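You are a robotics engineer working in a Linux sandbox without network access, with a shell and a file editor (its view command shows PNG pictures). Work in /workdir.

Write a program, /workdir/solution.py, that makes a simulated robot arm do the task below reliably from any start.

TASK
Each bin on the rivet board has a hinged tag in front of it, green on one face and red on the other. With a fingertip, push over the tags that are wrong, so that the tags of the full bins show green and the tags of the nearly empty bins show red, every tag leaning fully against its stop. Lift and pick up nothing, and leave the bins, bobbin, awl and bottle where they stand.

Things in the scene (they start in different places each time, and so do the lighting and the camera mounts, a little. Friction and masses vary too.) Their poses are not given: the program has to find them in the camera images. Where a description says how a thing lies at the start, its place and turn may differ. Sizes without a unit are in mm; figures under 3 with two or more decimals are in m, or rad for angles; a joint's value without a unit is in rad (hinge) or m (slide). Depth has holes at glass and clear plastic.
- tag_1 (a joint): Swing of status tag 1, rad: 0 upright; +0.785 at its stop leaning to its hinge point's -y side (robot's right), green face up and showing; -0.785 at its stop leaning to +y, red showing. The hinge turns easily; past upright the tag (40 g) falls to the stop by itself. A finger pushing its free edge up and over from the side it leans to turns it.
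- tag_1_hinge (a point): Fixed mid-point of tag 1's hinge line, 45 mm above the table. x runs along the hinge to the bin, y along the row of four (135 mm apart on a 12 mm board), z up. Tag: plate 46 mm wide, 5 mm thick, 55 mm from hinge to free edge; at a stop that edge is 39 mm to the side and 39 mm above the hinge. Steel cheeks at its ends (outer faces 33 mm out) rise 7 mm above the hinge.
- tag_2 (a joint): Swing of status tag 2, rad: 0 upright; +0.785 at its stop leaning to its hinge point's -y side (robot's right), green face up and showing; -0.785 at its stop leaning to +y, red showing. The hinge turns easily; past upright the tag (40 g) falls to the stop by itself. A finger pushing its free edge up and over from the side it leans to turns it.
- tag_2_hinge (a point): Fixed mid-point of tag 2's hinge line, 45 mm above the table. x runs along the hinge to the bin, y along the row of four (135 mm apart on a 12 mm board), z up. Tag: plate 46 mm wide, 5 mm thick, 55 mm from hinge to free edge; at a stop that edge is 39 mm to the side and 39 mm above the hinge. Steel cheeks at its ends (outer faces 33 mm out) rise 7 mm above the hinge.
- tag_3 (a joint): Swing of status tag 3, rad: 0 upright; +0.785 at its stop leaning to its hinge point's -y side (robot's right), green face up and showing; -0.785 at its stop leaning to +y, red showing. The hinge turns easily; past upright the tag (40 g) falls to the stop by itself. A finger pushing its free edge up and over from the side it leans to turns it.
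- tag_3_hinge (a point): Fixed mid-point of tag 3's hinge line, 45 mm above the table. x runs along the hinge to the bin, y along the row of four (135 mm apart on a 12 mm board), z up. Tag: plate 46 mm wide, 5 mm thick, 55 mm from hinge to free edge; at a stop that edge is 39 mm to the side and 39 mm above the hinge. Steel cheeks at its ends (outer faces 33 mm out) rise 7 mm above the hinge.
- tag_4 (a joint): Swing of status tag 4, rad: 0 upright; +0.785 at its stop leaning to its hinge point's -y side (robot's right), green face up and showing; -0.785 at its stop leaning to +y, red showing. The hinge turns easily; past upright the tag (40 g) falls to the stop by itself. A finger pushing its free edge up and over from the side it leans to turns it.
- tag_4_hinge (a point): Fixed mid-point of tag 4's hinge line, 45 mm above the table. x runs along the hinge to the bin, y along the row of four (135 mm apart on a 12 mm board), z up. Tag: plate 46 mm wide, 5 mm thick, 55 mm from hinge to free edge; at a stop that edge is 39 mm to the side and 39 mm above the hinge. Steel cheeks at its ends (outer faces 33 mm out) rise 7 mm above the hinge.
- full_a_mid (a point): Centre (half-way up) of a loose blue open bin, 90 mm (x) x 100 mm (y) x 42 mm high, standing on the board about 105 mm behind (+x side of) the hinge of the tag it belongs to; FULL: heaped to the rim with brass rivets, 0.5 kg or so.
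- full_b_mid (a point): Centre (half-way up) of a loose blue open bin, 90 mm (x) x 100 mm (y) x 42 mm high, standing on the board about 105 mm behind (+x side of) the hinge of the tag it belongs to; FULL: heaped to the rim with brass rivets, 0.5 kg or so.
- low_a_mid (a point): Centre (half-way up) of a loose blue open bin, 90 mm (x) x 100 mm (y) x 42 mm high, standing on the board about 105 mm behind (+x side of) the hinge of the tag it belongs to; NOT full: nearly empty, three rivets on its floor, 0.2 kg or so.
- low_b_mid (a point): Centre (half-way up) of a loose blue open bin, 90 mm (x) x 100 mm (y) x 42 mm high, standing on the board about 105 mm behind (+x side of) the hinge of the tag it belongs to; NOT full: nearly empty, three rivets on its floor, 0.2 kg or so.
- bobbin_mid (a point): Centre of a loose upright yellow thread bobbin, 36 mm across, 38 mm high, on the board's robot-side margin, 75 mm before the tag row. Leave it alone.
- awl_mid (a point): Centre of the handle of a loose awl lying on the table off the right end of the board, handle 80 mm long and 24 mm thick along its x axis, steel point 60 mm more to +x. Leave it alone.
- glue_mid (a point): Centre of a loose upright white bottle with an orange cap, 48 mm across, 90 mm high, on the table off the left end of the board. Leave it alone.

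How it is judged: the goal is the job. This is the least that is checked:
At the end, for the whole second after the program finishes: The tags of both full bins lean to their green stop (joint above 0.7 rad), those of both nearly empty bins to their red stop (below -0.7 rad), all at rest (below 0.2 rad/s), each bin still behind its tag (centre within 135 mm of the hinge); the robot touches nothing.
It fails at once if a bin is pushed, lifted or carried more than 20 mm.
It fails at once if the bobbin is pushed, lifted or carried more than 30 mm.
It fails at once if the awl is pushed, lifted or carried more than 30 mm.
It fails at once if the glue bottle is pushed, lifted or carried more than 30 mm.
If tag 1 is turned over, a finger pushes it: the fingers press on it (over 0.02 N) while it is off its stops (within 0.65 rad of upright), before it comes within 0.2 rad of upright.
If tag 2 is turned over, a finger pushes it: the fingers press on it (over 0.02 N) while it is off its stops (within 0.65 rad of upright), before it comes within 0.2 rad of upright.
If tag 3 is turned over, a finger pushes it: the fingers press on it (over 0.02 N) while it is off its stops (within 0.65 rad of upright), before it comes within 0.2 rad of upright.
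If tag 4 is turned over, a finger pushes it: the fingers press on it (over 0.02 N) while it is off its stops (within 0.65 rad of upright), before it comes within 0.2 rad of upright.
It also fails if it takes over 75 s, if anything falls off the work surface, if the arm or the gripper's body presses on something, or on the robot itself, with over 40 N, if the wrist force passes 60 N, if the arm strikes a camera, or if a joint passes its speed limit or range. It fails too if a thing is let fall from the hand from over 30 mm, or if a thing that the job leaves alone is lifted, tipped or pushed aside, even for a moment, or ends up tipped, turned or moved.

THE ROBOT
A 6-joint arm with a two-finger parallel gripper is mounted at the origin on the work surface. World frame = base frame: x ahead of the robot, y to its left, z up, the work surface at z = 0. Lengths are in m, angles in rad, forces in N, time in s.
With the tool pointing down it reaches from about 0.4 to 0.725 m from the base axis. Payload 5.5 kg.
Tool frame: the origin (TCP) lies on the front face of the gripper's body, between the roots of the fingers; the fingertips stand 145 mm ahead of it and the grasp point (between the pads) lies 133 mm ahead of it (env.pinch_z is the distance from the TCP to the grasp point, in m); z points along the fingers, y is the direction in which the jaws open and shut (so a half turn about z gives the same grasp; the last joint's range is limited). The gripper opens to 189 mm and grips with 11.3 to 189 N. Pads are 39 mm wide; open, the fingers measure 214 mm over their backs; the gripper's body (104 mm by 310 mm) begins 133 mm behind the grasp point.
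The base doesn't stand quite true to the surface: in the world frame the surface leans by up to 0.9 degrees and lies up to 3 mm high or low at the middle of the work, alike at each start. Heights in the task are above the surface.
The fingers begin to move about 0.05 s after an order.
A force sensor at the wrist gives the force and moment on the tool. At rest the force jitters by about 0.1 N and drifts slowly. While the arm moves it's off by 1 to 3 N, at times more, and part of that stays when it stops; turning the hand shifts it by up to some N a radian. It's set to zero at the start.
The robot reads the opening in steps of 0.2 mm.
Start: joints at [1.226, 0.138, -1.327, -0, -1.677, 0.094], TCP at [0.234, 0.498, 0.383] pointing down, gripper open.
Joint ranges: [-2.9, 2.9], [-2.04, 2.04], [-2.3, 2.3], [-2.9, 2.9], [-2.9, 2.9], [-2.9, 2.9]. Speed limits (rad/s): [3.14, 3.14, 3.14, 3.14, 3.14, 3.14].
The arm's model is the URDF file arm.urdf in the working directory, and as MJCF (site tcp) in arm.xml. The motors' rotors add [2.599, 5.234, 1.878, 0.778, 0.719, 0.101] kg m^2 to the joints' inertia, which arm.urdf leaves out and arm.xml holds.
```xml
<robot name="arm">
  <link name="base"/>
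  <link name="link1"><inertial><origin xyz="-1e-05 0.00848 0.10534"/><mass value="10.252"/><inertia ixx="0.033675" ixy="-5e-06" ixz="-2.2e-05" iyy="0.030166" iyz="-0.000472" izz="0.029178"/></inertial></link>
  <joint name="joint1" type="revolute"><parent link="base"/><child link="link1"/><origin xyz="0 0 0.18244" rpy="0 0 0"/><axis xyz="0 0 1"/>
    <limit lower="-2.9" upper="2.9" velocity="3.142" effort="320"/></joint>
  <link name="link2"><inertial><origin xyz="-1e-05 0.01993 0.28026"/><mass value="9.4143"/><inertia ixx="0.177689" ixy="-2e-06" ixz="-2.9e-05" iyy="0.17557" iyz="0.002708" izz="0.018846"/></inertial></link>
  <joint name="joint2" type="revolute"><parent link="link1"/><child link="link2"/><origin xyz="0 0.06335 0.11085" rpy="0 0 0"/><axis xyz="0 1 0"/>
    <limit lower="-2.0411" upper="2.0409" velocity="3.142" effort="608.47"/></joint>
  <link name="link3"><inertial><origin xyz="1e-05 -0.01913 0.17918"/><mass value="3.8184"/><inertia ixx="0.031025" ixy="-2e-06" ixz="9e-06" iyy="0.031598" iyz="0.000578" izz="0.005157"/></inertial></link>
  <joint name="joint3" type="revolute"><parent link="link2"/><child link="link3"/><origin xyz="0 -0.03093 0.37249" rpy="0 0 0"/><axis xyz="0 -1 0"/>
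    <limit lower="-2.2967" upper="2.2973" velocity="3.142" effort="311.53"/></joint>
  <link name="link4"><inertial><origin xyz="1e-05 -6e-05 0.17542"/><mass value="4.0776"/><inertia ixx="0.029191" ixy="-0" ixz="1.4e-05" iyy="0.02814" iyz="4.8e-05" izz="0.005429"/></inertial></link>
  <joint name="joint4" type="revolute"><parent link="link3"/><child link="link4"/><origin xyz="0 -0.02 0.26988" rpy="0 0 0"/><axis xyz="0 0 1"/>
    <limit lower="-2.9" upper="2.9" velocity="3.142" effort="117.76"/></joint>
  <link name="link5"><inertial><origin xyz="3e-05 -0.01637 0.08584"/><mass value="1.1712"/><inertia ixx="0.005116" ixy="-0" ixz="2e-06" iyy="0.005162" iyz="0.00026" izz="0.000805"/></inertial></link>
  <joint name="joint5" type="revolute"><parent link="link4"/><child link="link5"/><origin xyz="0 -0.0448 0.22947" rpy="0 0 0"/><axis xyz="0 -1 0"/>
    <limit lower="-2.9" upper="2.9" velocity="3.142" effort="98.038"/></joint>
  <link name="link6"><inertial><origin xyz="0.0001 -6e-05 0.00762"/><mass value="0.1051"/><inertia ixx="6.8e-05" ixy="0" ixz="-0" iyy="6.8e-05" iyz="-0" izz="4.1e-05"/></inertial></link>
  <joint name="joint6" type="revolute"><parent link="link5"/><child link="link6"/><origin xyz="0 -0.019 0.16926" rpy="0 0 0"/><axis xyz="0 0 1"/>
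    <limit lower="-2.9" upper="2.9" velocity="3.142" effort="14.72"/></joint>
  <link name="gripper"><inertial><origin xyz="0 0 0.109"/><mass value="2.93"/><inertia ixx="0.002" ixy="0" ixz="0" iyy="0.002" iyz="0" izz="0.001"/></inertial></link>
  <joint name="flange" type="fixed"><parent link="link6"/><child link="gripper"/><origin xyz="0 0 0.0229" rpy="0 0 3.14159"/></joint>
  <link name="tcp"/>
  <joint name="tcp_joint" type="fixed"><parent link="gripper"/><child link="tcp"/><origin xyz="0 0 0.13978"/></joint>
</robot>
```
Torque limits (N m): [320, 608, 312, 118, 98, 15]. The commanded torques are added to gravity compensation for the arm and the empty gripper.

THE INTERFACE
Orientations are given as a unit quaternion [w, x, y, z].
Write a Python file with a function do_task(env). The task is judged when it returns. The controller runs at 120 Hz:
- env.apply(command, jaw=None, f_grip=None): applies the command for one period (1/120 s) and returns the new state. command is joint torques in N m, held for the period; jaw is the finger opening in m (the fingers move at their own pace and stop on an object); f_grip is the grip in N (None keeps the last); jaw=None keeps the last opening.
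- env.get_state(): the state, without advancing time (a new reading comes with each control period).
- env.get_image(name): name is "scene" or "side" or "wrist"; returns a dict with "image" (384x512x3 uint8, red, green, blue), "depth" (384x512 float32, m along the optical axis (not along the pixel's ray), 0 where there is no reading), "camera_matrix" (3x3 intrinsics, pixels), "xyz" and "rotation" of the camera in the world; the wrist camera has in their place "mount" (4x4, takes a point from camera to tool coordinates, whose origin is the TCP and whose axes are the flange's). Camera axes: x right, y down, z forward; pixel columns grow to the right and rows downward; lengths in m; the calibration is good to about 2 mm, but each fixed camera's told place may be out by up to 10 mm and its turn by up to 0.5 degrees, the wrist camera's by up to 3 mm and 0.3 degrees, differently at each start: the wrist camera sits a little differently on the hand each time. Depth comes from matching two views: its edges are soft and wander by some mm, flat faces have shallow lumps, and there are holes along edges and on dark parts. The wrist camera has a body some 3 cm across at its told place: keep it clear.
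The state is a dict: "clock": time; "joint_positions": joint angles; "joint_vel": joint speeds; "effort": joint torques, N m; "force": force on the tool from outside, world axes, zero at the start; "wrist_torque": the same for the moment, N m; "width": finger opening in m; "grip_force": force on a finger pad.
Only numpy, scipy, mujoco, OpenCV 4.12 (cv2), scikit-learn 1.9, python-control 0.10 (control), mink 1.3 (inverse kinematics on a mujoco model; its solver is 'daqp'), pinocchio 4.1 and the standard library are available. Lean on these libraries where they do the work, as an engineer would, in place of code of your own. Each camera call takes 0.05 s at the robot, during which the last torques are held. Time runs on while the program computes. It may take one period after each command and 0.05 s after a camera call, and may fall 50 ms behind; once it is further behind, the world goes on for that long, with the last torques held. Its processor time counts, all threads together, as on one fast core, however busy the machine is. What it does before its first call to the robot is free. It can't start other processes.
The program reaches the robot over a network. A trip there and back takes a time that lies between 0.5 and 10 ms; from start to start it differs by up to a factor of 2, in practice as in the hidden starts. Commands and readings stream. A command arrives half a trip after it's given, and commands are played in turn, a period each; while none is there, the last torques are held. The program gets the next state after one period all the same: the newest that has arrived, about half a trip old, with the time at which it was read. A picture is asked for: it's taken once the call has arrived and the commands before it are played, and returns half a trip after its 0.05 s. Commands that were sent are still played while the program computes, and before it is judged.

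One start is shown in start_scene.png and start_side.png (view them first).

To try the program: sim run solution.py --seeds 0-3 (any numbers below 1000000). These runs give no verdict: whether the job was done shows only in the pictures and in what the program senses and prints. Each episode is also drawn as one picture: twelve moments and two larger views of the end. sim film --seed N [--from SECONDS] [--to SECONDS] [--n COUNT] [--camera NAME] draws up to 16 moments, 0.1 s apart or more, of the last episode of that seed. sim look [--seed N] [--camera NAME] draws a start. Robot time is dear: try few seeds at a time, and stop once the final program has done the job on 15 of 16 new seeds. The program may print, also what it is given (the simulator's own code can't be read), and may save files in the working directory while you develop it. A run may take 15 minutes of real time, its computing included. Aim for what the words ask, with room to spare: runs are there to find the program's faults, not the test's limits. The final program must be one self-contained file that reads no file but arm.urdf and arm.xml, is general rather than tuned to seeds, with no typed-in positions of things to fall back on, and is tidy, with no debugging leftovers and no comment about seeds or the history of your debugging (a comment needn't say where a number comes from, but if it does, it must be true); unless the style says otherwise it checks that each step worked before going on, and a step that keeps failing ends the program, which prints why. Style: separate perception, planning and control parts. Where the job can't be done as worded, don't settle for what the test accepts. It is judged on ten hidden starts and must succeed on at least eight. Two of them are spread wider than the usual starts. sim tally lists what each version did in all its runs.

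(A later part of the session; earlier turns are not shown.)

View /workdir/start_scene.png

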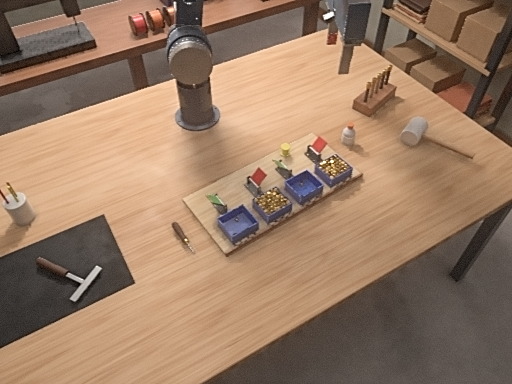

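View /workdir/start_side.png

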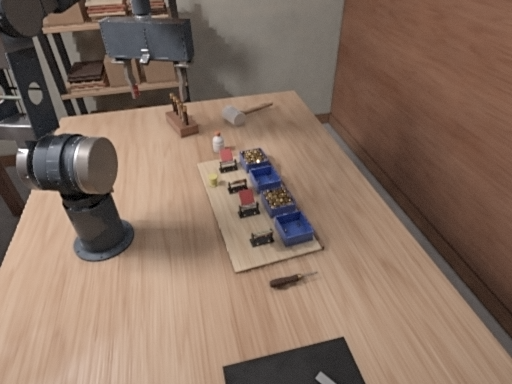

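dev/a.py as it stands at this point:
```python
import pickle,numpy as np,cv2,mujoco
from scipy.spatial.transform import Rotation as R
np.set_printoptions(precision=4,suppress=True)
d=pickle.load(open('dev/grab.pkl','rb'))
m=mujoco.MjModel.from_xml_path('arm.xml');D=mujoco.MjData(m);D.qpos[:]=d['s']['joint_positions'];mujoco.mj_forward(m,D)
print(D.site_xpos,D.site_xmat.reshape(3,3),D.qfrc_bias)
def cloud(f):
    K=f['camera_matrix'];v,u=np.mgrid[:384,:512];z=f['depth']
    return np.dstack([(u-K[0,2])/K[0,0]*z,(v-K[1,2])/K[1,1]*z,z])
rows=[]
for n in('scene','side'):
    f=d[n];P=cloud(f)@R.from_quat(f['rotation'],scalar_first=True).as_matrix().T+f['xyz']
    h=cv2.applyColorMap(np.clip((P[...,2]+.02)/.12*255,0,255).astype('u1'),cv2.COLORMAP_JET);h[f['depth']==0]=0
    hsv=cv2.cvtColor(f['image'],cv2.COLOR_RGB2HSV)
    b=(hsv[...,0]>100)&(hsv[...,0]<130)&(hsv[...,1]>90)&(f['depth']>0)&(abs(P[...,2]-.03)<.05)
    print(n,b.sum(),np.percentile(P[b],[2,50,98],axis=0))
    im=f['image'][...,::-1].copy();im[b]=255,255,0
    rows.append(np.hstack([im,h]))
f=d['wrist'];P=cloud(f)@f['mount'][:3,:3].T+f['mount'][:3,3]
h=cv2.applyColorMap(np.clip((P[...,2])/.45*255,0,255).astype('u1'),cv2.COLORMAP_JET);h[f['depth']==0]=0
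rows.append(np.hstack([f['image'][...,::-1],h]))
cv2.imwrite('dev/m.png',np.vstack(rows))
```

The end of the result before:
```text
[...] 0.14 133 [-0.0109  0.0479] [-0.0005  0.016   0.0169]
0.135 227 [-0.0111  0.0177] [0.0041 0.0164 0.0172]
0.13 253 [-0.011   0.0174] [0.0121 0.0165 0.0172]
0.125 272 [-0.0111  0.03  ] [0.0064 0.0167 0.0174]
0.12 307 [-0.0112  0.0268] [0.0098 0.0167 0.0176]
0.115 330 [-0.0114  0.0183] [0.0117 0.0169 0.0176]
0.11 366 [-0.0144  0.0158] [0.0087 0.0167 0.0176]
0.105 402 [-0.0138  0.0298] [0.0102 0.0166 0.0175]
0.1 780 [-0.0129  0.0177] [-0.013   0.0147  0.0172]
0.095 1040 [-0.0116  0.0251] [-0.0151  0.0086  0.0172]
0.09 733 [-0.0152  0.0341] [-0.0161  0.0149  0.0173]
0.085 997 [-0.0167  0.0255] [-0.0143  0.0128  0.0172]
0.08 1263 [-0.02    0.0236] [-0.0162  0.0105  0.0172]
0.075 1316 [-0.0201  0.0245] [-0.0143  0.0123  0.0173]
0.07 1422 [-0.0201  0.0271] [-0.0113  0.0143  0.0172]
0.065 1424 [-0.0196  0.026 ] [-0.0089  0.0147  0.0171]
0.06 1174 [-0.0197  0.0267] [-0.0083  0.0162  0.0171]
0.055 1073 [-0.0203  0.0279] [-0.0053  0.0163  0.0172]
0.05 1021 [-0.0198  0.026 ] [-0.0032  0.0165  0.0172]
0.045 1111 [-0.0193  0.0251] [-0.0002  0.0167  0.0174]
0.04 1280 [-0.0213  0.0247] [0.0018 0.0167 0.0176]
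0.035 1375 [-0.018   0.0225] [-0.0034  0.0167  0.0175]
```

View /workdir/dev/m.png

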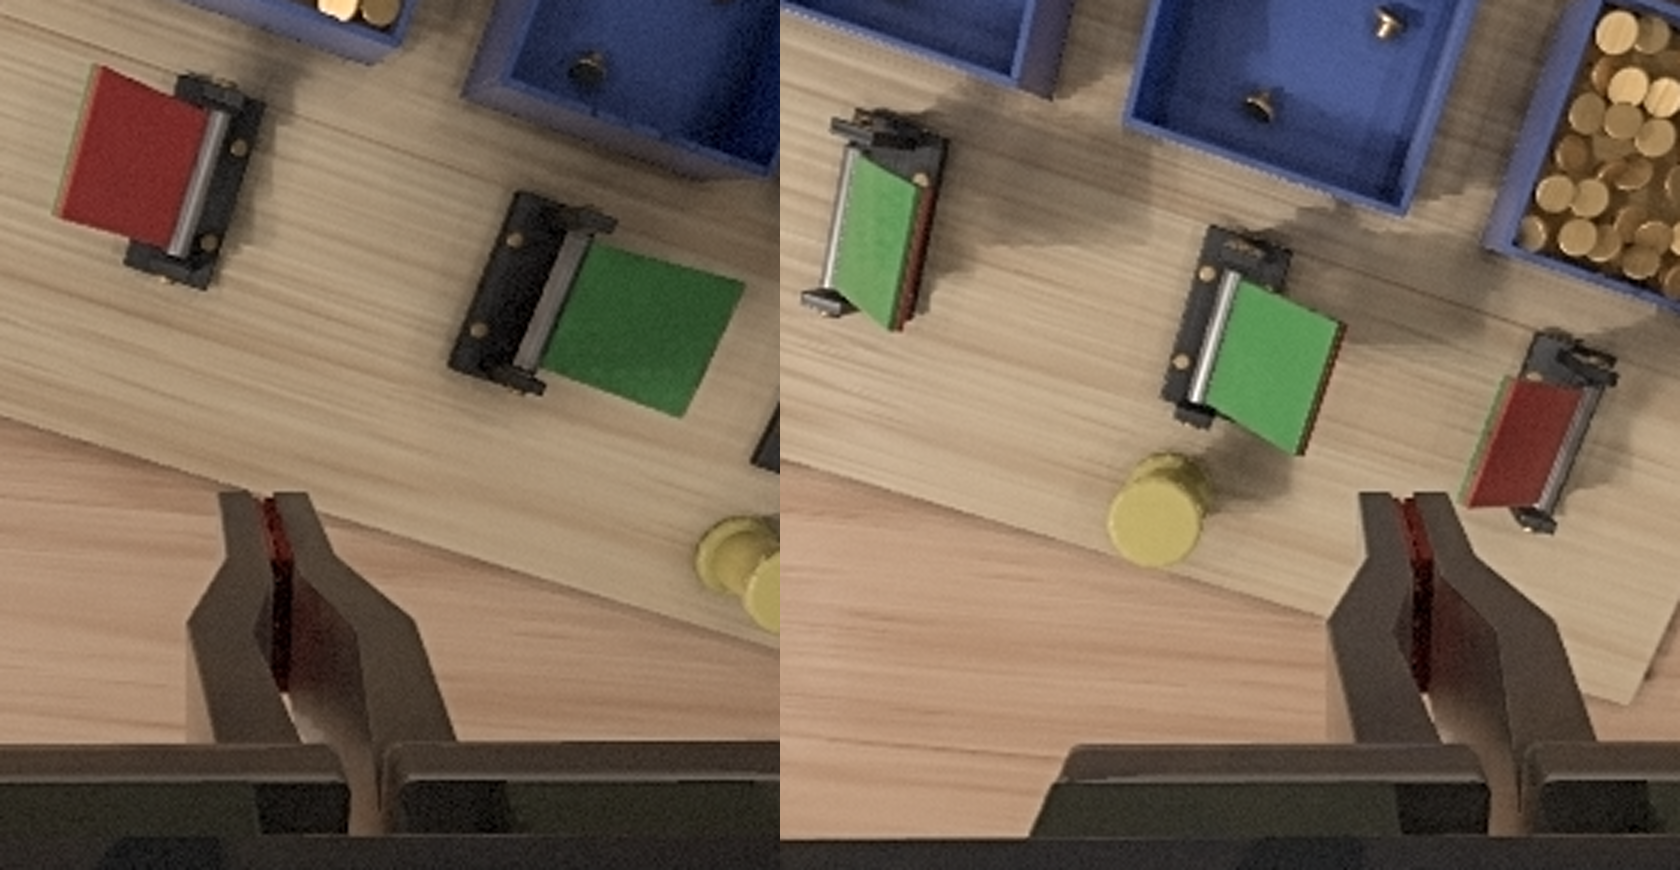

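```bash
cd /workdir; cat > solution.py <<'E'
"""Set the status tags of the rivet board: green for full bins, red for nearly empty ones.

A fixed camera finds the row of bins. The wrist camera then measures each tag and bin from
above. The shut fingers go down beside each wrong tag and push its free edge up and over.

Row and hinge frames: x along the hinge to the bin, y along the row, z up. Units: m, rad, N, s.
"""
from dataclasses import dataclass

import cv2
import mink
import mujoco
import numpy as np
from scipy.interpolate import CubicSpline
from scipy.spatial.transform import Rotation

# The board
PITCH = 0.135
STATION_Y = (np.arange(4) - 1.5) * PITCH    # stations 1 to 4, from the robot's right
BOARD_HEIGHT = 0.012
HINGE_HEIGHT = 0.045
TAG_THICKNESS = 0.005
STOP_ANGLE = 0.785                          # positive: leaning to -y, green showing
BIN_OFFSET = 0.105
BIN_SIZE = (0.090, 0.100, 0.042)

# The robot
PERIOD = 1 / 120
FINGER_LENGTH = 0.145
FINGERS_HALF_SIZE = (0.0195, 0.0125)        # both fingertips together, shut

ATTEMPTS = 3


class StepFailed(Exception):
    """A step did not work; the message says why."""


@dataclass
class Frame:
    """An upright frame: an origin and a turn about the vertical."""
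    origin: np.ndarray
    yaw: float

    @property
    def axes(self):
        return Rotation.from_euler("z", self.yaw).as_matrix()

    def to_world(self, points):
        return np.asarray(points) @ self.axes.T + self.origin

    def to_local(self, points):
        return (np.asarray(points) - self.origin) @ self.axes

    def shifted(self, offset):
        return Frame(self.to_world(offset), self.yaw)


# ---------------------------------------------------------------- perception

WORK_AREA = np.array([[0.20, -0.65], [0.95, 0.65]])
CELL = 0.005
MIN_ROW_SCORE = 0.35
STOP_TOLERANCE = 0.08


@dataclass
class Station:
    """One tag and its bin, as seen from above."""
    hinge: Frame
    angle: float
    green: bool
    full: bool
    lane_clear: bool

    @property
    def wanted_angle(self):
        return STOP_ANGLE if self.full else -STOP_ANGLE

    @property
    def correct(self):
        return self.green == self.full and abs(self.angle - self.wanted_angle) < STOP_TOLERANCE

    def __str__(self):
        return (f"bin {'full' if self.full else 'nearly empty'}, "
                f"tag {'green' if self.green else 'red'} at {self.angle:+.2f} rad")


def fixed_camera_pose(view):
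    pose = np.eye(4)
    pose[:3, :3] = Rotation.from_quat(np.roll(view["rotation"], -1)).as_matrix()
    pose[:3, 3] = view["xyz"]
    return pose


def point_cloud(view, camera_pose, max_step=None):
    """World points and their colours; with max_step, the blur at depth edges is left out."""
    depth = cv2.medianBlur(view["depth"], 3)
    valid = depth > 0
    if max_step is not None:
        valid &= cv2.morphologyEx(depth, cv2.MORPH_GRADIENT, np.ones((5, 5), np.uint8)) < max_step
    v, u = np.nonzero(valid)
    rays = np.c_[u, v, np.ones(len(u))] @ np.linalg.inv(view["camera_matrix"]).T
    points = (rays * depth[valid][:, None]) @ camera_pose[:3, :3].T + camera_pose[:3, 3]
    return points, view["image"][valid]


def in_box(points, centre, half_size):
    """Which points lie, seen from above, in the given rectangle."""
    return np.all(np.abs(points[..., :2] - centre) < half_size, axis=-1)


def heights_above_table(points):
    design = np.c_[points[:, :2], np.ones(len(points))]
    heights = points[:, 2] - np.median(points[np.abs(points[:, 2]) < 0.05, 2])
    for band in (0.02, 0.01, 0.006):
        table = np.abs(heights) < band
        plane = np.linalg.lstsq(design[table], points[table, 2], rcond=None)[0]
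        heights = points[:, 2] - design @ plane
    return heights


def row_kernel(yaw):
    """Filter that answers to raised bin walls and tags with low ground around them."""
    ticks = np.arange(-70, 71) * CELL
    x, y = np.meshgrid(ticks, ticks, indexing="ij")
    cells = Frame(np.zeros(3), yaw).to_local(np.dstack([x, y, np.zeros_like(x)]))
    around = in_box(cells, (0.065, 0), (0.115, 2 * PITCH + 0.02))
    cells[..., 1] -= STATION_Y[np.abs(cells[..., 1, None] - STATION_Y).argmin(axis=-1)]
    half_bin = np.array(BIN_SIZE[:2]) / 2
    bins = in_box(cells, (BIN_OFFSET, 0), half_bin + CELL)
    walls = bins & ~in_box(cells, (BIN_OFFSET, 0), half_bin - 2 * CELL)
    high = walls | in_box(cells, (0, 0), (0.03, 0.012))
    low = around & ~bins & ~in_box(cells, (0, 0), (0.035, 0.045))
    return (high / high.sum() - low / low.sum()).astype(np.float32)


def find_row(view):
    """Rough frame of the middle of the hinge row from a fixed camera, and how well it fits."""
    points, _ = point_cloud(view, fixed_camera_pose(view))
    size = WORK_AREA[1] - WORK_AREA[0]
    points = points[in_box(points, WORK_AREA.mean(axis=0), size / 2)]
    heights = heights_above_table(points)
    raised = points[(heights > 0.028) & (heights < 0.10)]
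    cells = np.round((raised[:, :2] - WORK_AREA[0]) / CELL).astype(int)
    grid = np.zeros(np.round(size / CELL).astype(int) + 1, np.float32)
    grid[cells[:, 0], cells[:, 1]] = 1
    grid = cv2.morphologyEx(grid, cv2.MORPH_CLOSE, np.ones((3, 3), np.uint8))

    def best_fit(yaw):
        response = cv2.filter2D(grid, -1, row_kernel(yaw), borderType=cv2.BORDER_CONSTANT)
        _, score, _, (j, i) = cv2.minMaxLoc(response)
        return score, yaw, *(WORK_AREA[0] + CELL * np.array([i, j]))

    rough_yaw = max(map(best_fit, np.radians(np.arange(-60, 61, 4))))[1]
    score, yaw, x, y = max(map(best_fit, rough_yaw + np.radians(np.arange(-3, 4))))
    return score, Frame(np.array([x, y, HINGE_HEIGHT]), yaw)


def measure_hinge_level(points):
    """Height of the hinge in the frame of the points, from the board around the tag."""
    board_z = BOARD_HEIGHT - HINGE_HEIGHT
    board = in_box(points, (0, 0), (0.055, PITCH / 2)) & (np.abs(points[:, 2] - board_z) < 0.015)
    if board.sum() < 300:
        raise StepFailed("the board is not in view")
    return np.median(points[board, 2]) - board_z


def measure_tag(points, colours):
    """Hinge x and y, swing and colour of a tag, from points whose z is zero at the hinge."""
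    plate = (in_box(points, (-0.005, 0), (0.045, PITCH / 2))
             & (points[:, 2] > 0.014) & (points[:, 2] < 0.062))
    if plate.sum() < 100:
        raise StepFailed("the tag is not in view")
    points, colours = points[plate], colours[plate]
    dy, dz, y, z = cv2.fitLine(points[:, 1:].astype(np.float32), cv2.DIST_L1, 0, 1e-4, 1e-3).ravel()
    on_face = np.abs((points[:, 1] - y) * dz - (points[:, 2] - z) * dy) < 0.003
    if on_face.mean() < 0.6:
        raise StepFailed("the tag does not look flat")
    angle = float(np.arctan(-dy / dz))
    hinge_x = np.percentile(points[on_face, 0], [3, 97]).mean()
    hinge_y = y + z * np.tan(angle) - np.sign(angle) * TAG_THICKNESS / 2 / np.cos(angle)
    red, green, _ = np.median(colours[on_face], axis=0)
    return hinge_x, hinge_y, angle, bool(green > red)


def bin_is_full(points):
    """Judge a bin by the level in its middle; the points are in the hinge frame."""
    inside = in_box(points, (BIN_OFFSET, 0), (0.025, 0.028))
    if inside.sum() < 100:
        raise StepFailed("the bin is not in view")
    level = (np.median(points[inside, 2]) + HINGE_HEIGHT - BOARD_HEIGHT) / BIN_SIZE[2]
    if 0.35 < level < 0.6:
        raise StepFailed(f"the bin is neither full nor nearly empty (level {level:.2f})")
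    return bool(level >= 0.6)


def lane_is_clear(points, side):
    """Whether nothing stands where the fingers go down; the points are in the hinge frame."""
    lane = in_box(points, (0, side * PITCH / 2), np.add(FINGERS_HALF_SIZE, 0.005))
    return bool(np.sum(lane & (points[:, 2] > -0.01) & (points[:, 2] < 0.08)) < 20)


def measure_station(view, tool_pose, expected_hinge):
    """Measure the tag near expected_hinge, and its bin, in a wrist picture."""
    points, colours = point_cloud(view, tool_pose @ view["mount"], max_step=0.012)
    hinge = expected_hinge.shifted([0, 0, measure_hinge_level(expected_hinge.to_local(points))])
    x, y, angle, green = measure_tag(hinge.to_local(points), colours)
    hinge = hinge.shifted([x, y, 0])
    points = hinge.to_local(points)
    full = bin_is_full(points)
    return Station(hinge, angle, green, full, lane_is_clear(points, push_side(full)))


def fit_row(stations):
    """Hinge frames on the straight, evenly spaced row that fits the measured ones best."""
    measured = np.array([station.hinge.origin for station in stations])
    direction, centre = np.polyfit(STATION_Y, measured, 1)
    direction /= np.linalg.norm(direction)
    origins = centre + np.outer(STATION_Y, direction)
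    misfit = np.linalg.norm(origins - measured, axis=1).max()
    if misfit > 0.006:
        raise StepFailed(f"the tags seen are {misfit * 1000:.0f} mm off an even row")
    return [Frame(origin, np.arctan2(-direction[0], direction[1])) for origin in origins]


# ---------------------------------------------------------------- planning
# Paths are lists of fingertip positions in the world, with the tool pointing down.

TRAVEL_Z = 0.110                # fingertips above the hinge, clear of tags and bottle
VIEW_SETBACK = 0.045            # keeps the fingers from hiding the tag

# (distance to the side, height) from the hinge. The stroke starts midway between two hinges
# and climbs a little faster than the tag's edge, so that friction helps to turn the tag.
STROKE = np.array([[PITCH / 2, 0.003], [0.053, 0.017], [0.043, 0.026], [0.030, 0.035],
                   [0.015, 0.040], [-0.004, 0.042]])


def push_side(full):
    """The side (sign of y) from which a tag is pushed to suit its bin."""
    return 1 if full else -1


def view_point(hinge, camera_y):
    """Fingertip position that brings the wrist camera, at camera_y on the tool, over a tag."""
    return hinge.to_world([-VIEW_SETBACK, camera_y, TRAVEL_Z])


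def plan_push(hinge, side):
    """The point above the start of the stroke, and the stroke."""
    stroke = np.c_[np.zeros(len(STROKE)), side * STROKE[:, 0], STROKE[:, 1]]
    return hinge.to_world([0, stroke[0, 1], TRAVEL_Z]), hinge.to_world(stroke)


def tool_pose_at(tip, yaw):
    pose = np.eye(4)
    pose[:3, :3] = Rotation.from_euler("xz", [np.pi, yaw]).as_matrix()
    pose[:3, 3] = tip + np.array([0, 0, FINGER_LENGTH])
    return pose


class ArmModel:
    """Kinematics and dynamics of the arm, without gravity (the robot compensates for it)."""

    def __init__(self):
        self.model = mujoco.MjModel.from_xml_path("arm.xml")
        self.model.opt.gravity[:] = 0
        self.data = mujoco.MjData(self.model)
        self.config = mink.Configuration(self.model)
        self.task = mink.FrameTask("tcp", "site", 1.0, 1.0, lm_damping=1e-3)
        self.limits = [mink.ConfigurationLimit(self.model, min_distance_from_limits=0.05)]

    def tool_pose(self, q):
        self.config.update(q)
        return self.config.get_transform_frame_to_world("tcp", "site").as_matrix()

    def fingertip(self, q):
        """Position of the fingertips and yaw of the tool."""
        pose = self.tool_pose(q)
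        return pose[:3, 3] + FINGER_LENGTH * pose[:3, 2], np.arctan2(pose[1, 0], pose[0, 0])

    def solve(self, pose, q):
        self.config.update(q)
        self.task.set_target(mink.SE3.from_matrix(pose))
        for _ in range(40):
            if np.linalg.norm(self.task.compute_error(self.config)) < 5e-5:
                return self.config.q.copy()
            step = mink.solve_ik(self.config, [self.task], 1.0, "daqp", 1e-4, limits=self.limits)
            self.config.integrate_inplace(step, 1.0)
        raise StepFailed(f"the arm cannot reach {pose[:3, 3].round(3)}")

    def torques(self, q, velocity, acceleration):
        self.data.qpos[:], self.data.qvel[:], self.data.qacc[:] = q, velocity, acceleration
        mujoco.mj_inverse(self.model, self.data)
        return self.data.qfrc_inverse.copy()


def plan_motion(model, q, path, yaw, speed):
    """Joint positions, speeds and accelerations per period, from q smoothly along the path."""
    start, start_yaw = model.fingertip(q)
    if np.linalg.norm(path[-1] - start) < 1e-3:
        path = [start + [0, 0, 1e-3]]
    points = np.vstack([start, path])
    distance = np.r_[0, np.cumsum(np.linalg.norm(np.diff(points, axis=0), axis=1))]
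    curve = CubicSpline(distance / distance[-1], points, bc_type="natural")
    knots = np.linspace(0, 1, 10)
    joints = [q]
    for s in knots[1:]:
        pose = tool_pose_at(curve(s), start_yaw + s * (yaw - start_yaw))
        joints.append(model.solve(pose, joints[-1]))
    spline = CubicSpline(knots, joints)

    duration = 0.5 + max(distance[-1] / speed, np.abs(joints[-1] - q).max() / 0.7)
    u = np.linspace(0, 1, int(duration / PERIOD) + 1)
    minimum_jerk = np.polynomial.Polynomial([0, 0, 0, 10, -15, 6])
    s = minimum_jerk(u)
    ds = minimum_jerk.deriv(1)(u)[:, None] / duration
    dds = minimum_jerk.deriv(2)(u)[:, None] / duration ** 2
    return spline(s), spline(s, 1) * ds, spline(s, 2) * ds ** 2 + spline(s, 1) * dds


# ---------------------------------------------------------------- control

class Arm:
    """Computed-torque control with friction feed-forward; the fingers are kept shut."""

    KP, KD, KI = 350.0, 32.0, 1500.0
    DRY_FRICTION = np.array([10.5, 21.0, 21.5, 2.0, 3.3, 0.6])
    VISCOUS_FRICTION = np.array([5.5, 9.0, 9.0, 1.0, 1.8, 0.45])
    MAX_INTEGRAL = 0.005
    MAX_CONTACT_FORCE = 12.0
    MAX_TIP_ERROR = 0.003
    GRIP = 20.0

    def __init__(self, env, model):
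        self.env, self.model = env, model
        self.state = env.get_state()
        self.target = self.state["joint_positions"].copy()
        self.integral = np.zeros(6)

    def _step(self, position, velocity=0.0, acceleration=0.0):
        q, dq = self.state["joint_positions"], self.state["joint_vel"]
        error = position - q
        self.integral = np.clip(self.integral + error * PERIOD, -self.MAX_INTEGRAL, self.MAX_INTEGRAL)
        feedback = self.KP * error + self.KD * (velocity - dq) + self.KI * self.integral
        friction = self.DRY_FRICTION * np.tanh(velocity / 0.004) + self.VISCOUS_FRICTION * velocity
        torques = self.model.torques(q, dq, acceleration + feedback) + friction
        self.target = position
        self.state = self.env.apply(torques, jaw=0.0, f_grip=self.GRIP)

    def hold(self, seconds):
        for _ in range(round(seconds / PERIOD)):
            self._step(self.target)

    def tip(self):
        return self.model.fingertip(self.state["joint_positions"])[0]

    def _settle(self):
        goal = self.model.fingertip(self.target)[0]
        for _ in range(15):
            self.hold(0.1)
            if (np.linalg.norm(self.tip() - goal) < self.MAX_TIP_ERROR
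                    and np.abs(self.state["joint_vel"]).max() < 0.02):
                return
        raise StepFailed(f"the fingertips did not come to rest at {goal.round(3)}")

    def move(self, path, yaw, speed, guarded=True):
        """Take the fingertips along the path; a guarded move stops at a firm contact."""
        motion = plan_motion(self.model, self.target, path, yaw, speed)
        self.state = self.env.get_state()
        free_force, pressed = self.state["force"].copy(), 0
        for sample in zip(*motion):
            self._step(*sample)
            force = np.linalg.norm(self.state["force"] - free_force)
            pressed = pressed + 1 if force > self.MAX_CONTACT_FORCE else 0
            if guarded and pressed >= 3:
                self.target = self.state["joint_positions"].copy()
                self.integral[:] = 0
                self.hold(0.2)
                raise StepFailed(f"the hand met {force:.0f} N at {self.tip().round(3)}")
        self._settle()

    def rise_to(self, height):
        tip, yaw = self.model.fingertip(self.target)
        self.move([np.r_[tip[:2], height]], yaw, speed=0.2, guarded=False)

    def check_shut(self):
        if self.state["width"] > 0.003:
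            self.hold(0.5)
            raise StepFailed("the fingers are not shut")

    def picture(self, camera):
        """A picture, and the tool's pose when it was taken."""
        view = self.env.get_image(camera)
        self.state = self.env.get_state()
        return view, self.model.tool_pose(self.state["joint_positions"])


# ---------------------------------------------------------------- the job

TRAVEL_SPEED, DESCENT_SPEED, STROKE_SPEED = 0.25, 0.12, 0.055


def retry(what, step, *args):
    for _ in range(ATTEMPTS):
        try:
            return step(*args)
        except StepFailed as failure:
            reason = failure
            print(f"{what}: {reason}")
    raise StepFailed(f"{what} failed {ATTEMPTS} times: {reason}")


class TagJob:
    def __init__(self, arm):
        self.arm = arm
        self.camera_y = arm.picture("wrist")[0]["mount"][1, 3]

    def locate_row(self):
        for camera in ("scene", "side"):
            score, row = find_row(self.arm.picture(camera)[0])
            if score > MIN_ROW_SCORE:
                return row
        raise StepFailed("neither fixed camera shows the row of bins")

    def approach(self, hinge):
        """Cross the table at the starting height, above everything on it."""
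        point = view_point(hinge, self.camera_y)
        point[2] = max(point[2], self.arm.tip()[2])
        self.arm.move([point], hinge.yaw, TRAVEL_SPEED)

    def inspect(self, hinge):
        """Measure a station; look again from the right place if it was far from where expected."""
        for _ in range(2):
            self.arm.move([view_point(hinge, self.camera_y)], hinge.yaw, TRAVEL_SPEED)
            station = measure_station(*self.arm.picture("wrist"), hinge)
            if np.linalg.norm(station.hinge.origin - hinge.origin) < 0.015:
                return station
            hinge = station.hinge
        raise StepFailed("two looks disagree on where the tag is")

    def survey(self, hinges):
        """Inspect all stations, left to right; return them and their refined hinge frames."""
        stations, correction = [None] * len(hinges), np.zeros(3)
        for i in reversed(range(len(hinges))):
            expected = Frame(hinges[i].origin + correction, hinges[i].yaw)
            stations[i] = retry(f"inspecting station {i + 1}", self.inspect, expected)
            correction = stations[i].hinge.origin - hinges[i].origin
            print(f"station {i + 1}: {stations[i]}")
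        return stations, fit_row(stations)

    def turn_tag(self, hinge, station):
        """Push a tag over and check that it lies against the right stop."""
        if not station.lane_clear and not self.inspect(hinge).lane_clear:
            raise StepFailed("something stands where the fingers must go down")
        above, stroke = plan_push(hinge, push_side(station.full))
        self.arm.move([above], hinge.yaw, TRAVEL_SPEED)
        self.arm.check_shut()
        try:
            self.arm.move(stroke[:1], hinge.yaw, DESCENT_SPEED)
            self.arm.move(stroke[1:], hinge.yaw, STROKE_SPEED)
        finally:
            self.arm.rise_to(above[2])
        result = retry("checking the tag", self.inspect, hinge)
        if not result.correct:
            raise StepFailed(f"still wrong after the push: {result}")

    def run(self):
        row = retry("finding the row", self.locate_row)
        hinges = [row.shifted([0, y, 0]) for y in STATION_Y]
        retry("moving to the row", self.approach, hinges[-1])
        stations, hinges = retry("surveying the row", self.survey, hinges)
        for _ in range(2):
            for i, station in enumerate(stations):
                if not station.correct:
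                    retry(f"turning tag {i + 1}", self.turn_tag, hinges[i], station)
                    print(f"turned tag {i + 1}")
            stations, hinges = retry("checking the row", self.survey, hinges)
            if all(station.correct for station in stations):
                return
        raise StepFailed("some tags do not stay at the right stop")


def do_task(env):
    model = ArmModel()
    arm = Arm(env, model)
    try:
        TagJob(arm).run()
        print("Done: every tag matches its bin.")
    except StepFailed as failure:
        print(f"Stopped: {failure}")
    arm.hold(0.3)
E
cat > dev/tail.py <<'E'

import pickle as _p, time as _t
_do=do_task
def do_task(env):
    D={'log':[],'pics':[],'st':[],'rows':[]}
    g=globals()
    s0=Arm._step
    def step(s,p,v=0.0,a=0.0):
        D['log'].append(np.r_[s.state['clock'],p,s.state['joint_positions'],s.state['force']]);s0(s,p,v,a)
    Arm._step=step
    p0=Arm.picture
    def pic(s,c):
        r=p0(s,c);D['pics'].append((c,s.state['clock'],*r));return r
    Arm.picture=pic
    f0=find_row
    def fr(v):
        r=f0(v);print('row',round(r[0],2),r[1].origin.round(3),round(r[1].yaw,3));return r
    g['find_row']=fr
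    m0=measure_station
    def ms(v,T,h):
        r=m0(v,T,h);D['st'].append((len(D['pics'])-1,h.origin,h.yaw,r.hinge.origin,r.angle,r.green,r.full,r.lane_clear));return r
    g['measure_station']=ms
    r0=fit_row
    def rr(st):
        r=r0(st);print('fit yaw',round(r[0].yaw,3),'centre',np.mean([h.origin for h in r],0).round(4),'res',max(np.linalg.norm(h.origin-s.hinge.origin) for h,s in zip(r,st)).round(4));return r
    g['fit_row']=rr
    D['side']=env.get_image('side')
    try:_do(env)
    finally:_p.dump(D,open('/workdir/dev/run_%d.pkl'%(_t.time()*1000),'wb'))
E
cat > dev/off.py <<'E'
import sys,pickle,time;sys.path.insert(0,'.')
from solution import *
d=pickle.load(open('dev/grab.pkl','rb'))
for c in('scene','side'):
    t=time.time();r=find_row(d[c]);print(r,time.time()-t)
row=find_row(d['scene'])[1]
out,L=pickle.load(open('dev/g2.pkl','rb'))
for o in out:
    for y in STATION_Y:
        try:
            t=time.time();s=measure_station(o['wrist'],o['T'],row.shifted([0,y,0]));print(s,row.to_local(s.hinge.origin).round(4)-[0,y,0],s.lane_clear,round(time.time()-t,3))
        except StepFailed as e:print(e)
    print()
m=ArmModel();t=time.time();x=plan_motion(m,d['s']['joint_positions'],[np.array([.5,.1,.24])],0,.25);print(time.time()-t,abs(x[1]).max(0),len(x[0]))
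E
python dev/off.py
```

```text
(0.766287088394165, Frame(origin=array([ 0.485, -0.115,  0.045]), yaw=np.float64(-0.20943951023931956))) 0.24053668975830078
(0.7360368371009827, Frame(origin=array([ 0.5  , -0.115,  0.045]), yaw=np.float64(-0.20943951023931956))) 0.23115921020507812
the tag is not in view
bin nearly empty, tag green at +0.80 rad [ 0.0137 -0.0038 -0.0022] True 0.033
bin nearly empty, tag green at +0.80 rad [ 0.0136 -0.0035 -0.0017] True 0.034
bin full, tag red at -0.78 rad [ 0.0126 -0.0037 -0.0011] True 0.033

the tag is not in view
bin nearly empty, tag green at +0.79 rad [ 0.0131 -0.0046 -0.0022] True 0.036
bin nearly empty, tag green at +0.80 rad [ 0.0133 -0.0036 -0.0016] True 0.034
bin full, tag red at -0.78 rad [ 0.0131 -0.0043 -0.001 ] True 0.037

the tag is not in view
the tag is not in view
bin nearly empty, tag green at +0.78 rad [ 0.0136 -0.0043 -0.0022] True 0.036
bin full, tag red at -0.78 rad [ 0.0129 -0.004  -0.0017] True 0.035

bin full, tag red at -0.81 rad [ 0.0126 -0.0055 -0.0025] True 0.034
bin nearly empty, tag green at +0.79 rad [ 0.0129 -0.0039 -0.0016] True 0.036
bin nearly empty, tag green at +0.80 rad [ 0.0125 -0.0034 -0.0011] True 0.034
the tag is not in view

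0.0036478042602539062 [7.79456531e-01 2.87017417e-01 2.89952033e-01 3.10717371e-04
 1.59628268e-02 1.74735541e-01] 290
```

```bash
cd /workdir; cat solution.py dev/tail.py > dev/logged.py; sim run dev/logged.py --seeds 0-1
```

```text
seed 0: ran (39.9 s, 0.27 s of it while the program computed)
  peaks (forces smoothed over 0.04 s; joint_speed as a share of its limit): {'wrist_N': 2.9, 'joint_speed': 0.26}
  printed:
    row 0.75 [ 0.485 -0.115  0.045] -0.209
    station 4: bin full, tag red at -0.78 rad
    station 3: bin nearly empty, tag green at +0.78 rad
    station 2: bin nearly empty, tag green at +0.79 rad
    station 1: bin full, tag red at -0.77 rad
    fit yaw -0.21 centre [ 0.4969 -0.121   0.0431] res 0.0009
    turned tag 1
    turned tag 2
    turned tag 3
    turned tag 4
    station 4: bin full, tag green at +0.79 rad
    station 3: bin nearly empty, tag red at -0.77 rad
    station 2: bin nearly empty, tag red at -0.77 rad
    station 1: bin full, tag green at +0.80 rad
    fit yaw -0.211 centre [ 0.497  -0.1205  0.0431] res 0.0005
    Done: every tag matches its bin.
seed 1: ran (27.42 s, 0.28 s of it while the program computed)
  peaks (forces smoothed over 0.04 s; joint_speed as a share of its limit): {'wrist_N': 2.72, 'joint_speed': 0.22}
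  printed:
    row 0.68 [0.505 0.025 0.045] -0.367
    station 4: bin nearly empty, tag red at -0.79 rad
    station 3: bin full, tag red at -0.79 rad
    station 2: bin full, tag green at +0.81 rad
    station 1: bin nearly empty, tag green at +0.81 rad
    fit yaw -0.367 centre [0.5102 0.0176 0.0444] res 0.0011
    turned tag 1
    turned tag 3
    station 4: bin nearly empty, tag red at -0.78 rad
    station 3: bin full, tag green at +0.80 rad
    station 2: bin full, tag green at +0.80 rad
    station 1: bin nearly empty, tag red at -0.79 rad
    fit yaw -0.366 centre [0.5103 0.0173 0.0444] res 0.0006
    Done: every tag matches its bin.
seed 0 drawn, picture: /workdir/pics/film_4_0.png
seed 1 drawn, picture: /workdir/pics/film_4_1.png
2 run
```

View /workdir/pics/film_4_0.png

```bash
cd /workdir; cat > dev/an.py <<'E'
import sys,pickle,glob;sys.path.insert(0,'.')
from solution import *
import matplotlib;matplotlib.use('agg');import matplotlib.pyplot as plt
D=pickle.load(open(sorted(glob.glob('dev/run_*.pkl'))[int(sys.argv[1])],'rb'))
L=np.array(D['log']);m=ArmModel()
a=np.array([m.fingertip(q)[0] for q in L[:,1:7]]);b=np.array([m.fingertip(q)[0] for q in L[:,7:13]])
f,ax=plt.subplots(3,1,figsize=(15,10),sharex=True);ax[0].plot(L[:,0],b[:,2]);ax[1].plot(L[:,0],(b-a)*1e3);ax[2].plot(L[:,0],L[:,13:16]);[x.grid() for x in ax];plt.tight_layout();plt.savefig('dev/m.png')
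E
python dev/an.py 0
```

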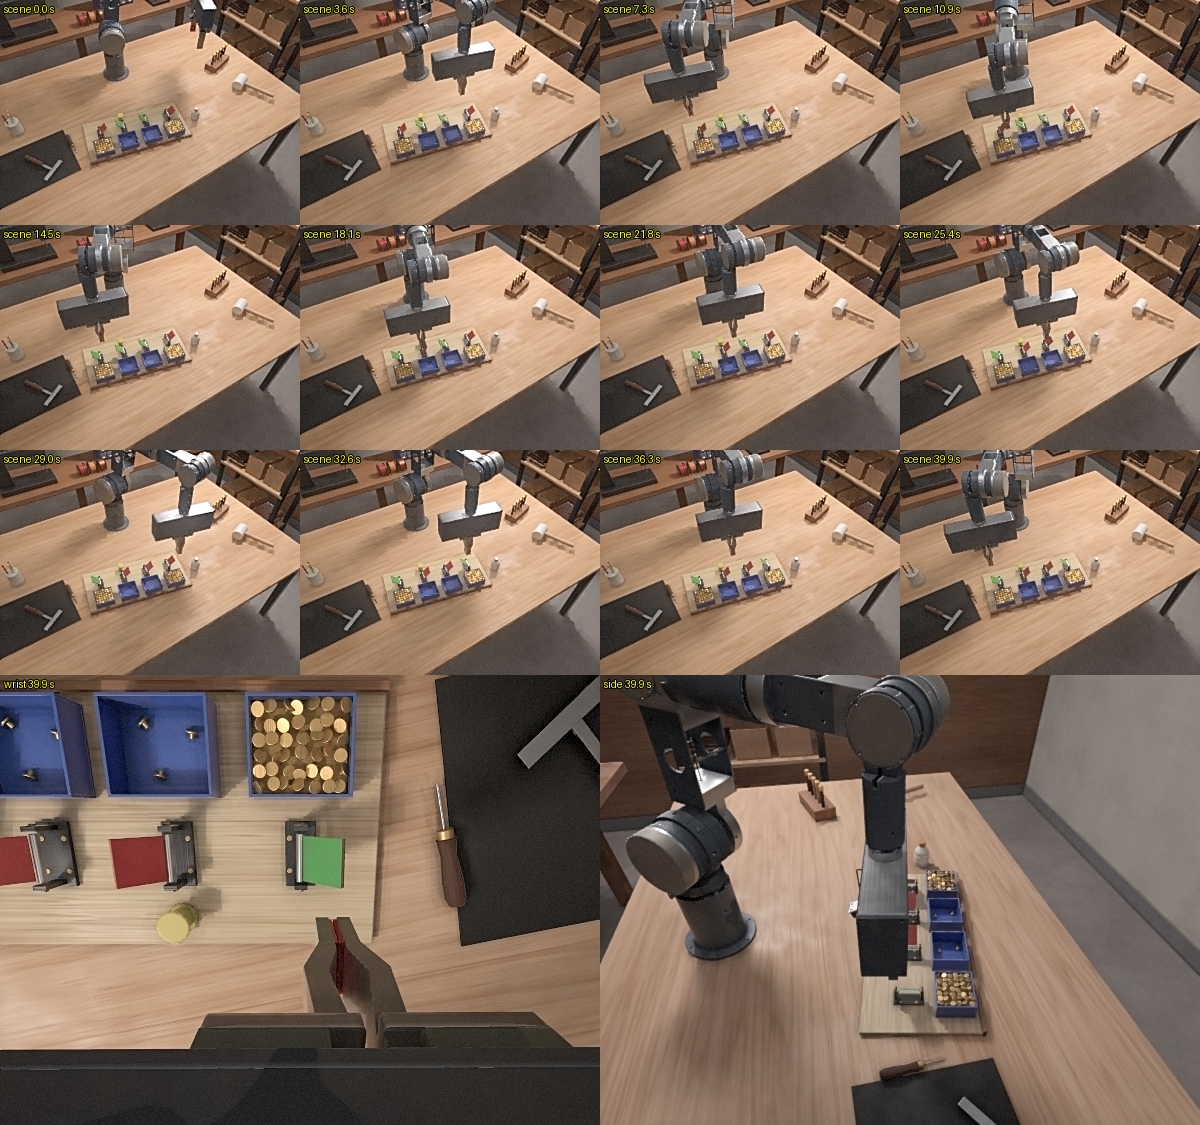

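View /workdir/dev/m.png

```bash
cd /workdir; sim film --seed 0 --from 9.6 --to 12.6 --n 16 --camera wrist
```

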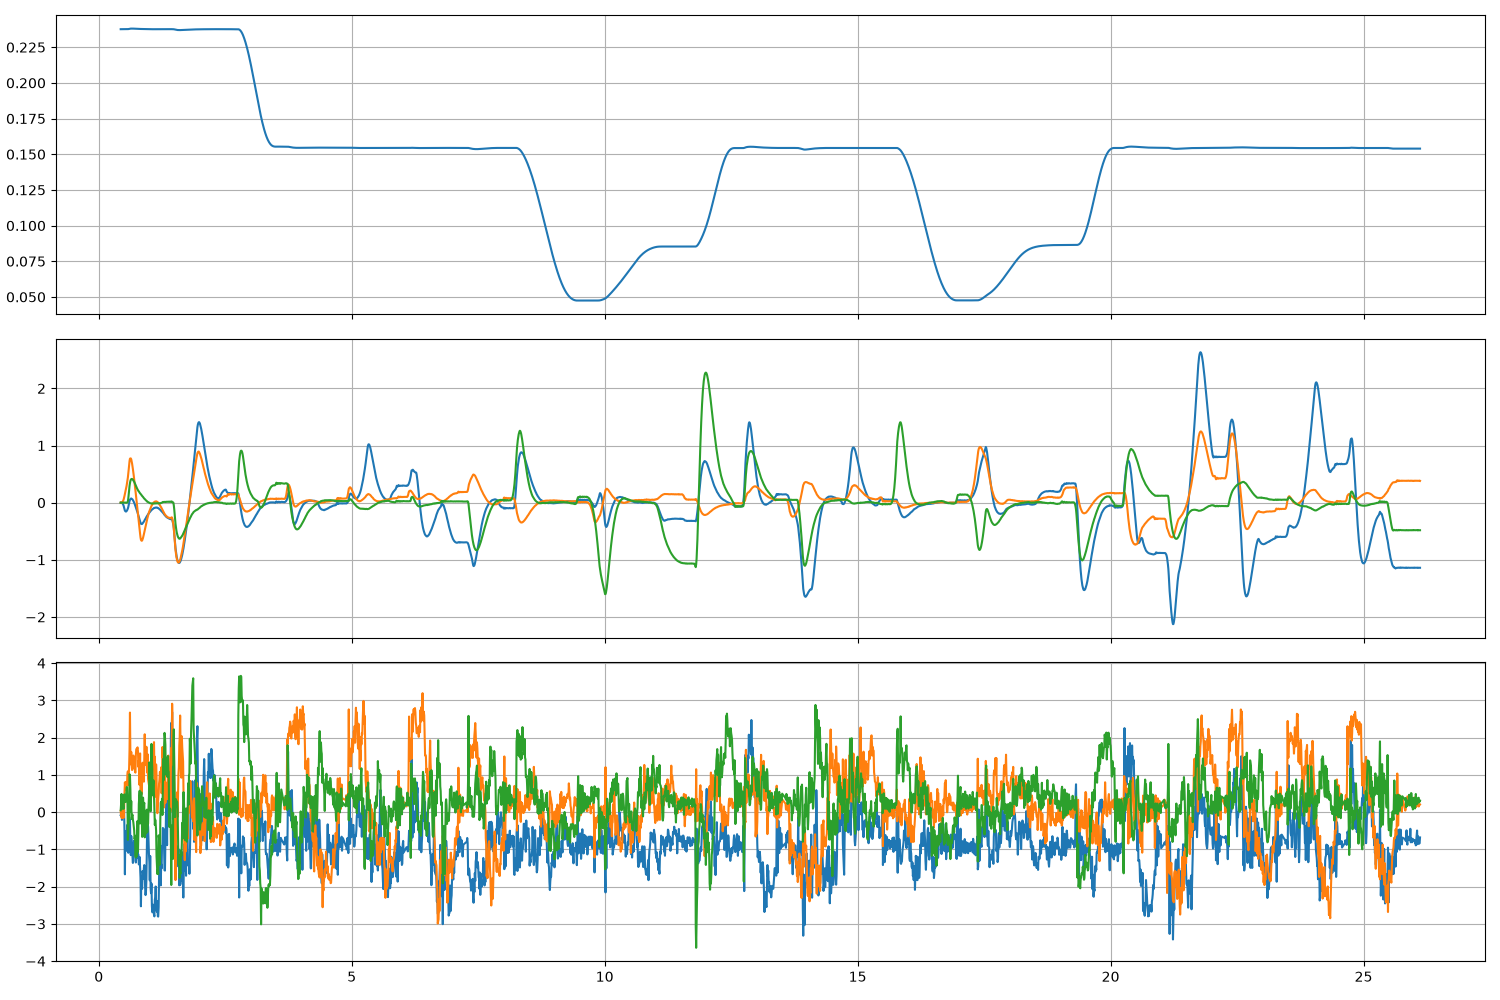

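```text
picture: /workdir/pics/part_0_0.png
```

View /workdir/pics/part_0_0.png

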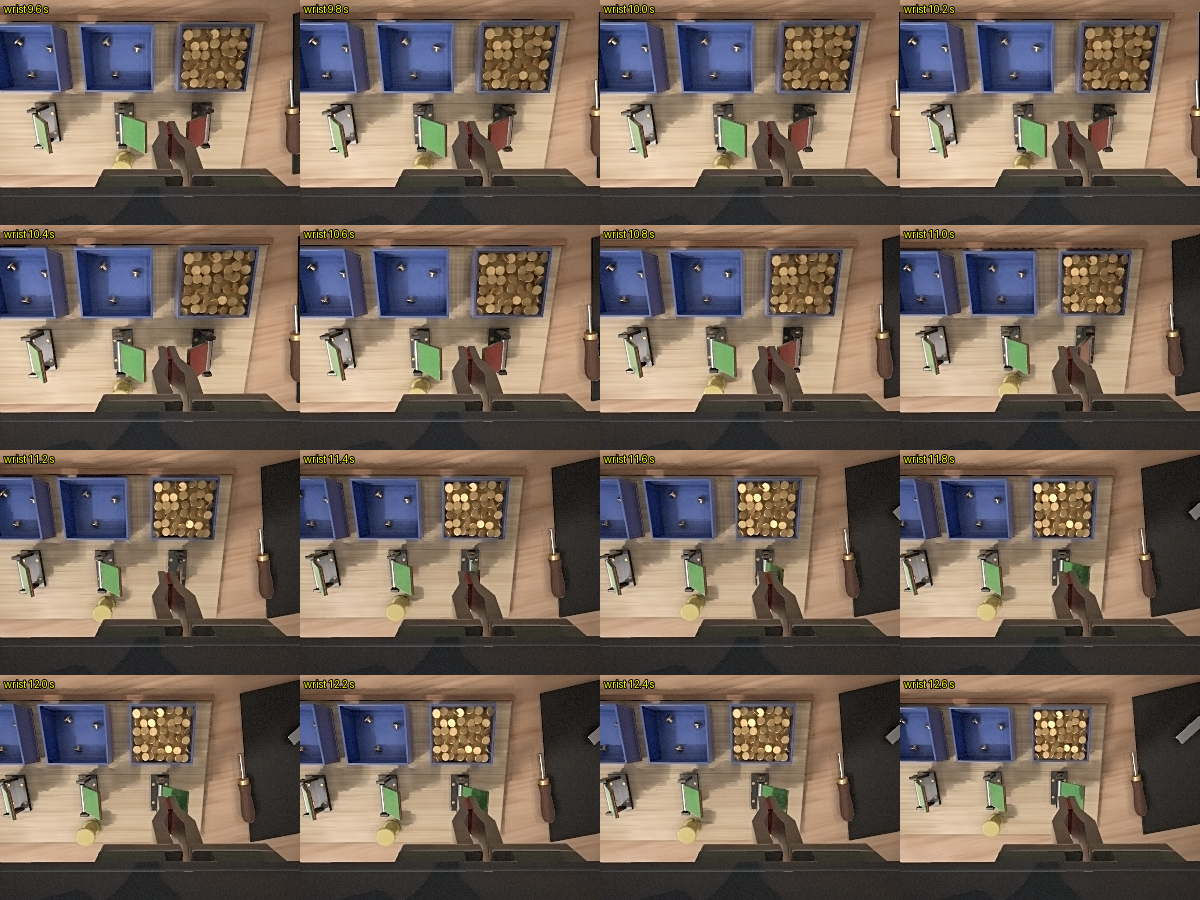

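```bash
cd /workdir; python - <<'E'
s=open('solution.py').read()
s=s.replace('''    if np.linalg.norm(path[-1] - start) < 1e-3:
        path = [start + [0, 0, 1e-3]]
''','')
s=s.replace('''        motion = plan_motion(self.model, self.target, path, yaw, speed)
        self.state = self.env.get_state()
        free_force, pressed = self.state["force"].copy(), 0
        for sample in zip(*motion):
''','''        there = np.linalg.norm(path[-1] - self.model.fingertip(self.target)[0]) < 1e-3
        motion = () if there else plan_motion(self.model, self.target, path, yaw, speed)
        self.state = self.env.get_state()
        free_force, pressed = self.state["force"].copy(), 0
        for sample in zip(*motion):
''')
s=s.replace('''        if self.state["width"] > 0.003:
            self.hold(0.5)
''','''        if self.state["width"] > 0.003:
''')
s=s.replace('''BIN_OFFSET = 0.105
''','''BIN_OFFSET = 0.105                          # from the hinge to the middle of its bin
''')
s=s.replace('''def retry(what, step, *args):
''','''def retry(what, step, *args):
    """Run a step until it works, and give up after ATTEMPTS failures."""
''')
s=s.replace('''class TagJob:
''','''class TagJob:
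    """The sequence: find the row, survey it, turn the wrong tags, survey it again."""

''')
open('solution.py','w').write(s)
E
cat solution.py dev/tail.py > dev/logged.py; sim run dev/logged.py --seeds 3-5 | grep -v "station"
cat > dev/marg.py <<'E'
import sys,pickle,glob;sys.path.insert(0,'.')
from solution import *
m=ArmModel()
for f in sorted(glob.glob('dev/run_*.pkl')):
    D=pickle.load(open(f,'rb'));r=[];fy=[]
    for k,o,yaw,h,ang,g,full,lane in D['st']:
        _,_,v,T=D['pics'][k];P,C=point_cloud(v,T@v['mount'],.012);p=Frame(h,yaw).to_local(P)
        pl=in_box(p,(0,0),(.045,.0675))&(p[:,2]>.014)&(p[:,2]<.062)
        ins=in_box(p,(.105,0),(.025,.028));c=np.median(C[pl],0)
        ln=in_box(p,(0,push_side(full)*.0675),np.add(FINGERS_HALF_SIZE,.005))
        flat=np.mean(abs((p[pl,1]+np.tan(ang)*p[pl,2])*np.cos(ang)-np.sign(ang)*.0025)<.003)
        cap=(p[:,2]>.02)&(p[:,2]<.07)&(p[:,1]>.11)&(C[:,0]>1.5*C[:,1])&(C[:,1]>1.5*C[:,2])
        r.append([pl.sum(),flat,ins.sum(),(np.median(p[ins,2])+.033)/.042,abs(abs(ang)-.785),abs(np.log(c[0]/c[1])),(ln&(p[:,2]>-.01)&(p[:,2]<.08)).sum(),np.linalg.norm(h-o)])
        if len(r)==1: bot=np.median(p[cap],0).round(3) if cap.any() else None
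        q=(P-T[:3,3])@T[:3,:3];t=(q[:,2]>.11)&(q[:,2]<.14)&(abs(q[:,1])<.03)&(abs(q[:,0])<.03)
    r=np.array(r);lv=r[:,3]
    L=np.array(D['log'])[::3];e=np.array([m.fingertip(a[1:7])[0]-m.fingertip(a[7:13])[0] for a in L])
    print('plate n',r[:,0].min(),'flat',r[:,1].min().round(2),'bin n',r[:,2].min(),'lv',lv[lv<.5].max().round(2),lv[lv>.5].min().round(2),'ang',r[:,4].max().round(3),'col',r[:,5].min().round(2),'lane',r[:,6].max(),'coarse',r[0,7].round(3),'bottle',bot,'trk',np.linalg.norm(e,axis=1).max().round(4),'side',round(find_row(D['side'])[0],2))
E
python dev/marg.py
```

```text
seed 3: ran (26.72 s, 0.28 s of it while the program computed)
  peaks (forces smoothed over 0.04 s; joint_speed as a share of its limit): {'wrist_N': 2.68, 'joint_speed': 0.21}
  printed:
    row 0.79 [0.495 0.075 0.045] -0.035
    fit yaw -0.025 centre [0.5024 0.0699 0.0438] res 0.0008
    turned tag 1
    turned tag 3
    fit yaw -0.024 centre [0.5024 0.0696 0.0438] res 0.0011
    Done: every tag matches its bin.
seed 4: ran (39.5 s, 0.28 s of it while the program computed)
  peaks (forces smoothed over 0.04 s; joint_speed as a share of its limit): {'wrist_N': 2.68, 'joint_speed': 0.23}
  printed:
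    row 0.77 [ 0.525 -0.005  0.045] 0.244
    fit yaw 0.247 centre [ 0.5403 -0.0103  0.0418] res 0.0007
    turned tag 1
    turned tag 2
    turned tag 3
    turned tag 4
    fit yaw 0.247 centre [ 0.5403 -0.0104  0.0417] res 0.0003
    Done: every tag matches its bin.
seed 5: ran (39.03 s, 0.27 s of it while the program computed)
  peaks (forces smoothed over 0.04 s; joint_speed as a share of its limit): {'wrist_N': 2.46, 'joint_speed': 0.22}
  printed:
    row 0.77 [0.46  0.005 0.045] 0.122
    fit yaw 0.132 centre [0.4718 0.0031 0.042 ] res 0.0004
    turned tag 1
    turned tag 2
    turned tag 3
    turned tag 4
    fit yaw 0.131 centre [0.4717 0.0028 0.042 ] res 0.0005
    Done: every tag matches its bin.
seed 3 drawn, picture: /workdir/pics/film_7_3.png
seed 4 drawn, picture: /workdir/pics/film_7_4.png
seed 5 drawn, picture: /workdir/pics/film_7_5.png
3 run
plate n 941.0 flat 1.0 bin n 2141.0 lv 0.06 0.93 ang 0.026 col 0.34 lane 0.0 coarse 0.009 bottle [0.042 0.176 0.041] trk 0.0029 side 0.63
plate n 919.0 flat 1.0 bin n 2131.0 lv 0.07 0.93 ang 0.02 col 0.46 lane 0.0 coarse 0.013 bottle [0.055 0.149 0.043] trk 0.0032 side 0.7
plate n 941.0 flat 1.0 bin n 2120.0 lv 0.06 0.93 ang 0.016 col 0.49 lane 0.0 coarse 0.007 bottle [-0.033  0.173  0.041] trk 0.004 side 0.71
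plate n 937.0 flat 1.0 bin n 2150.0 lv 0.07 0.94 ang 0.014 col 0.44 lane 0.0 coarse 0.01 bottle [0.059 0.156 0.04 ] trk 0.0035 side 0.76
plate n 906.0 flat 1.0 bin n 2138.0 lv 0.06 0.93 ang 0.017 col 0.4 lane 0.0 coarse 0.016 bottle None trk 0.0057 side 0.73
```

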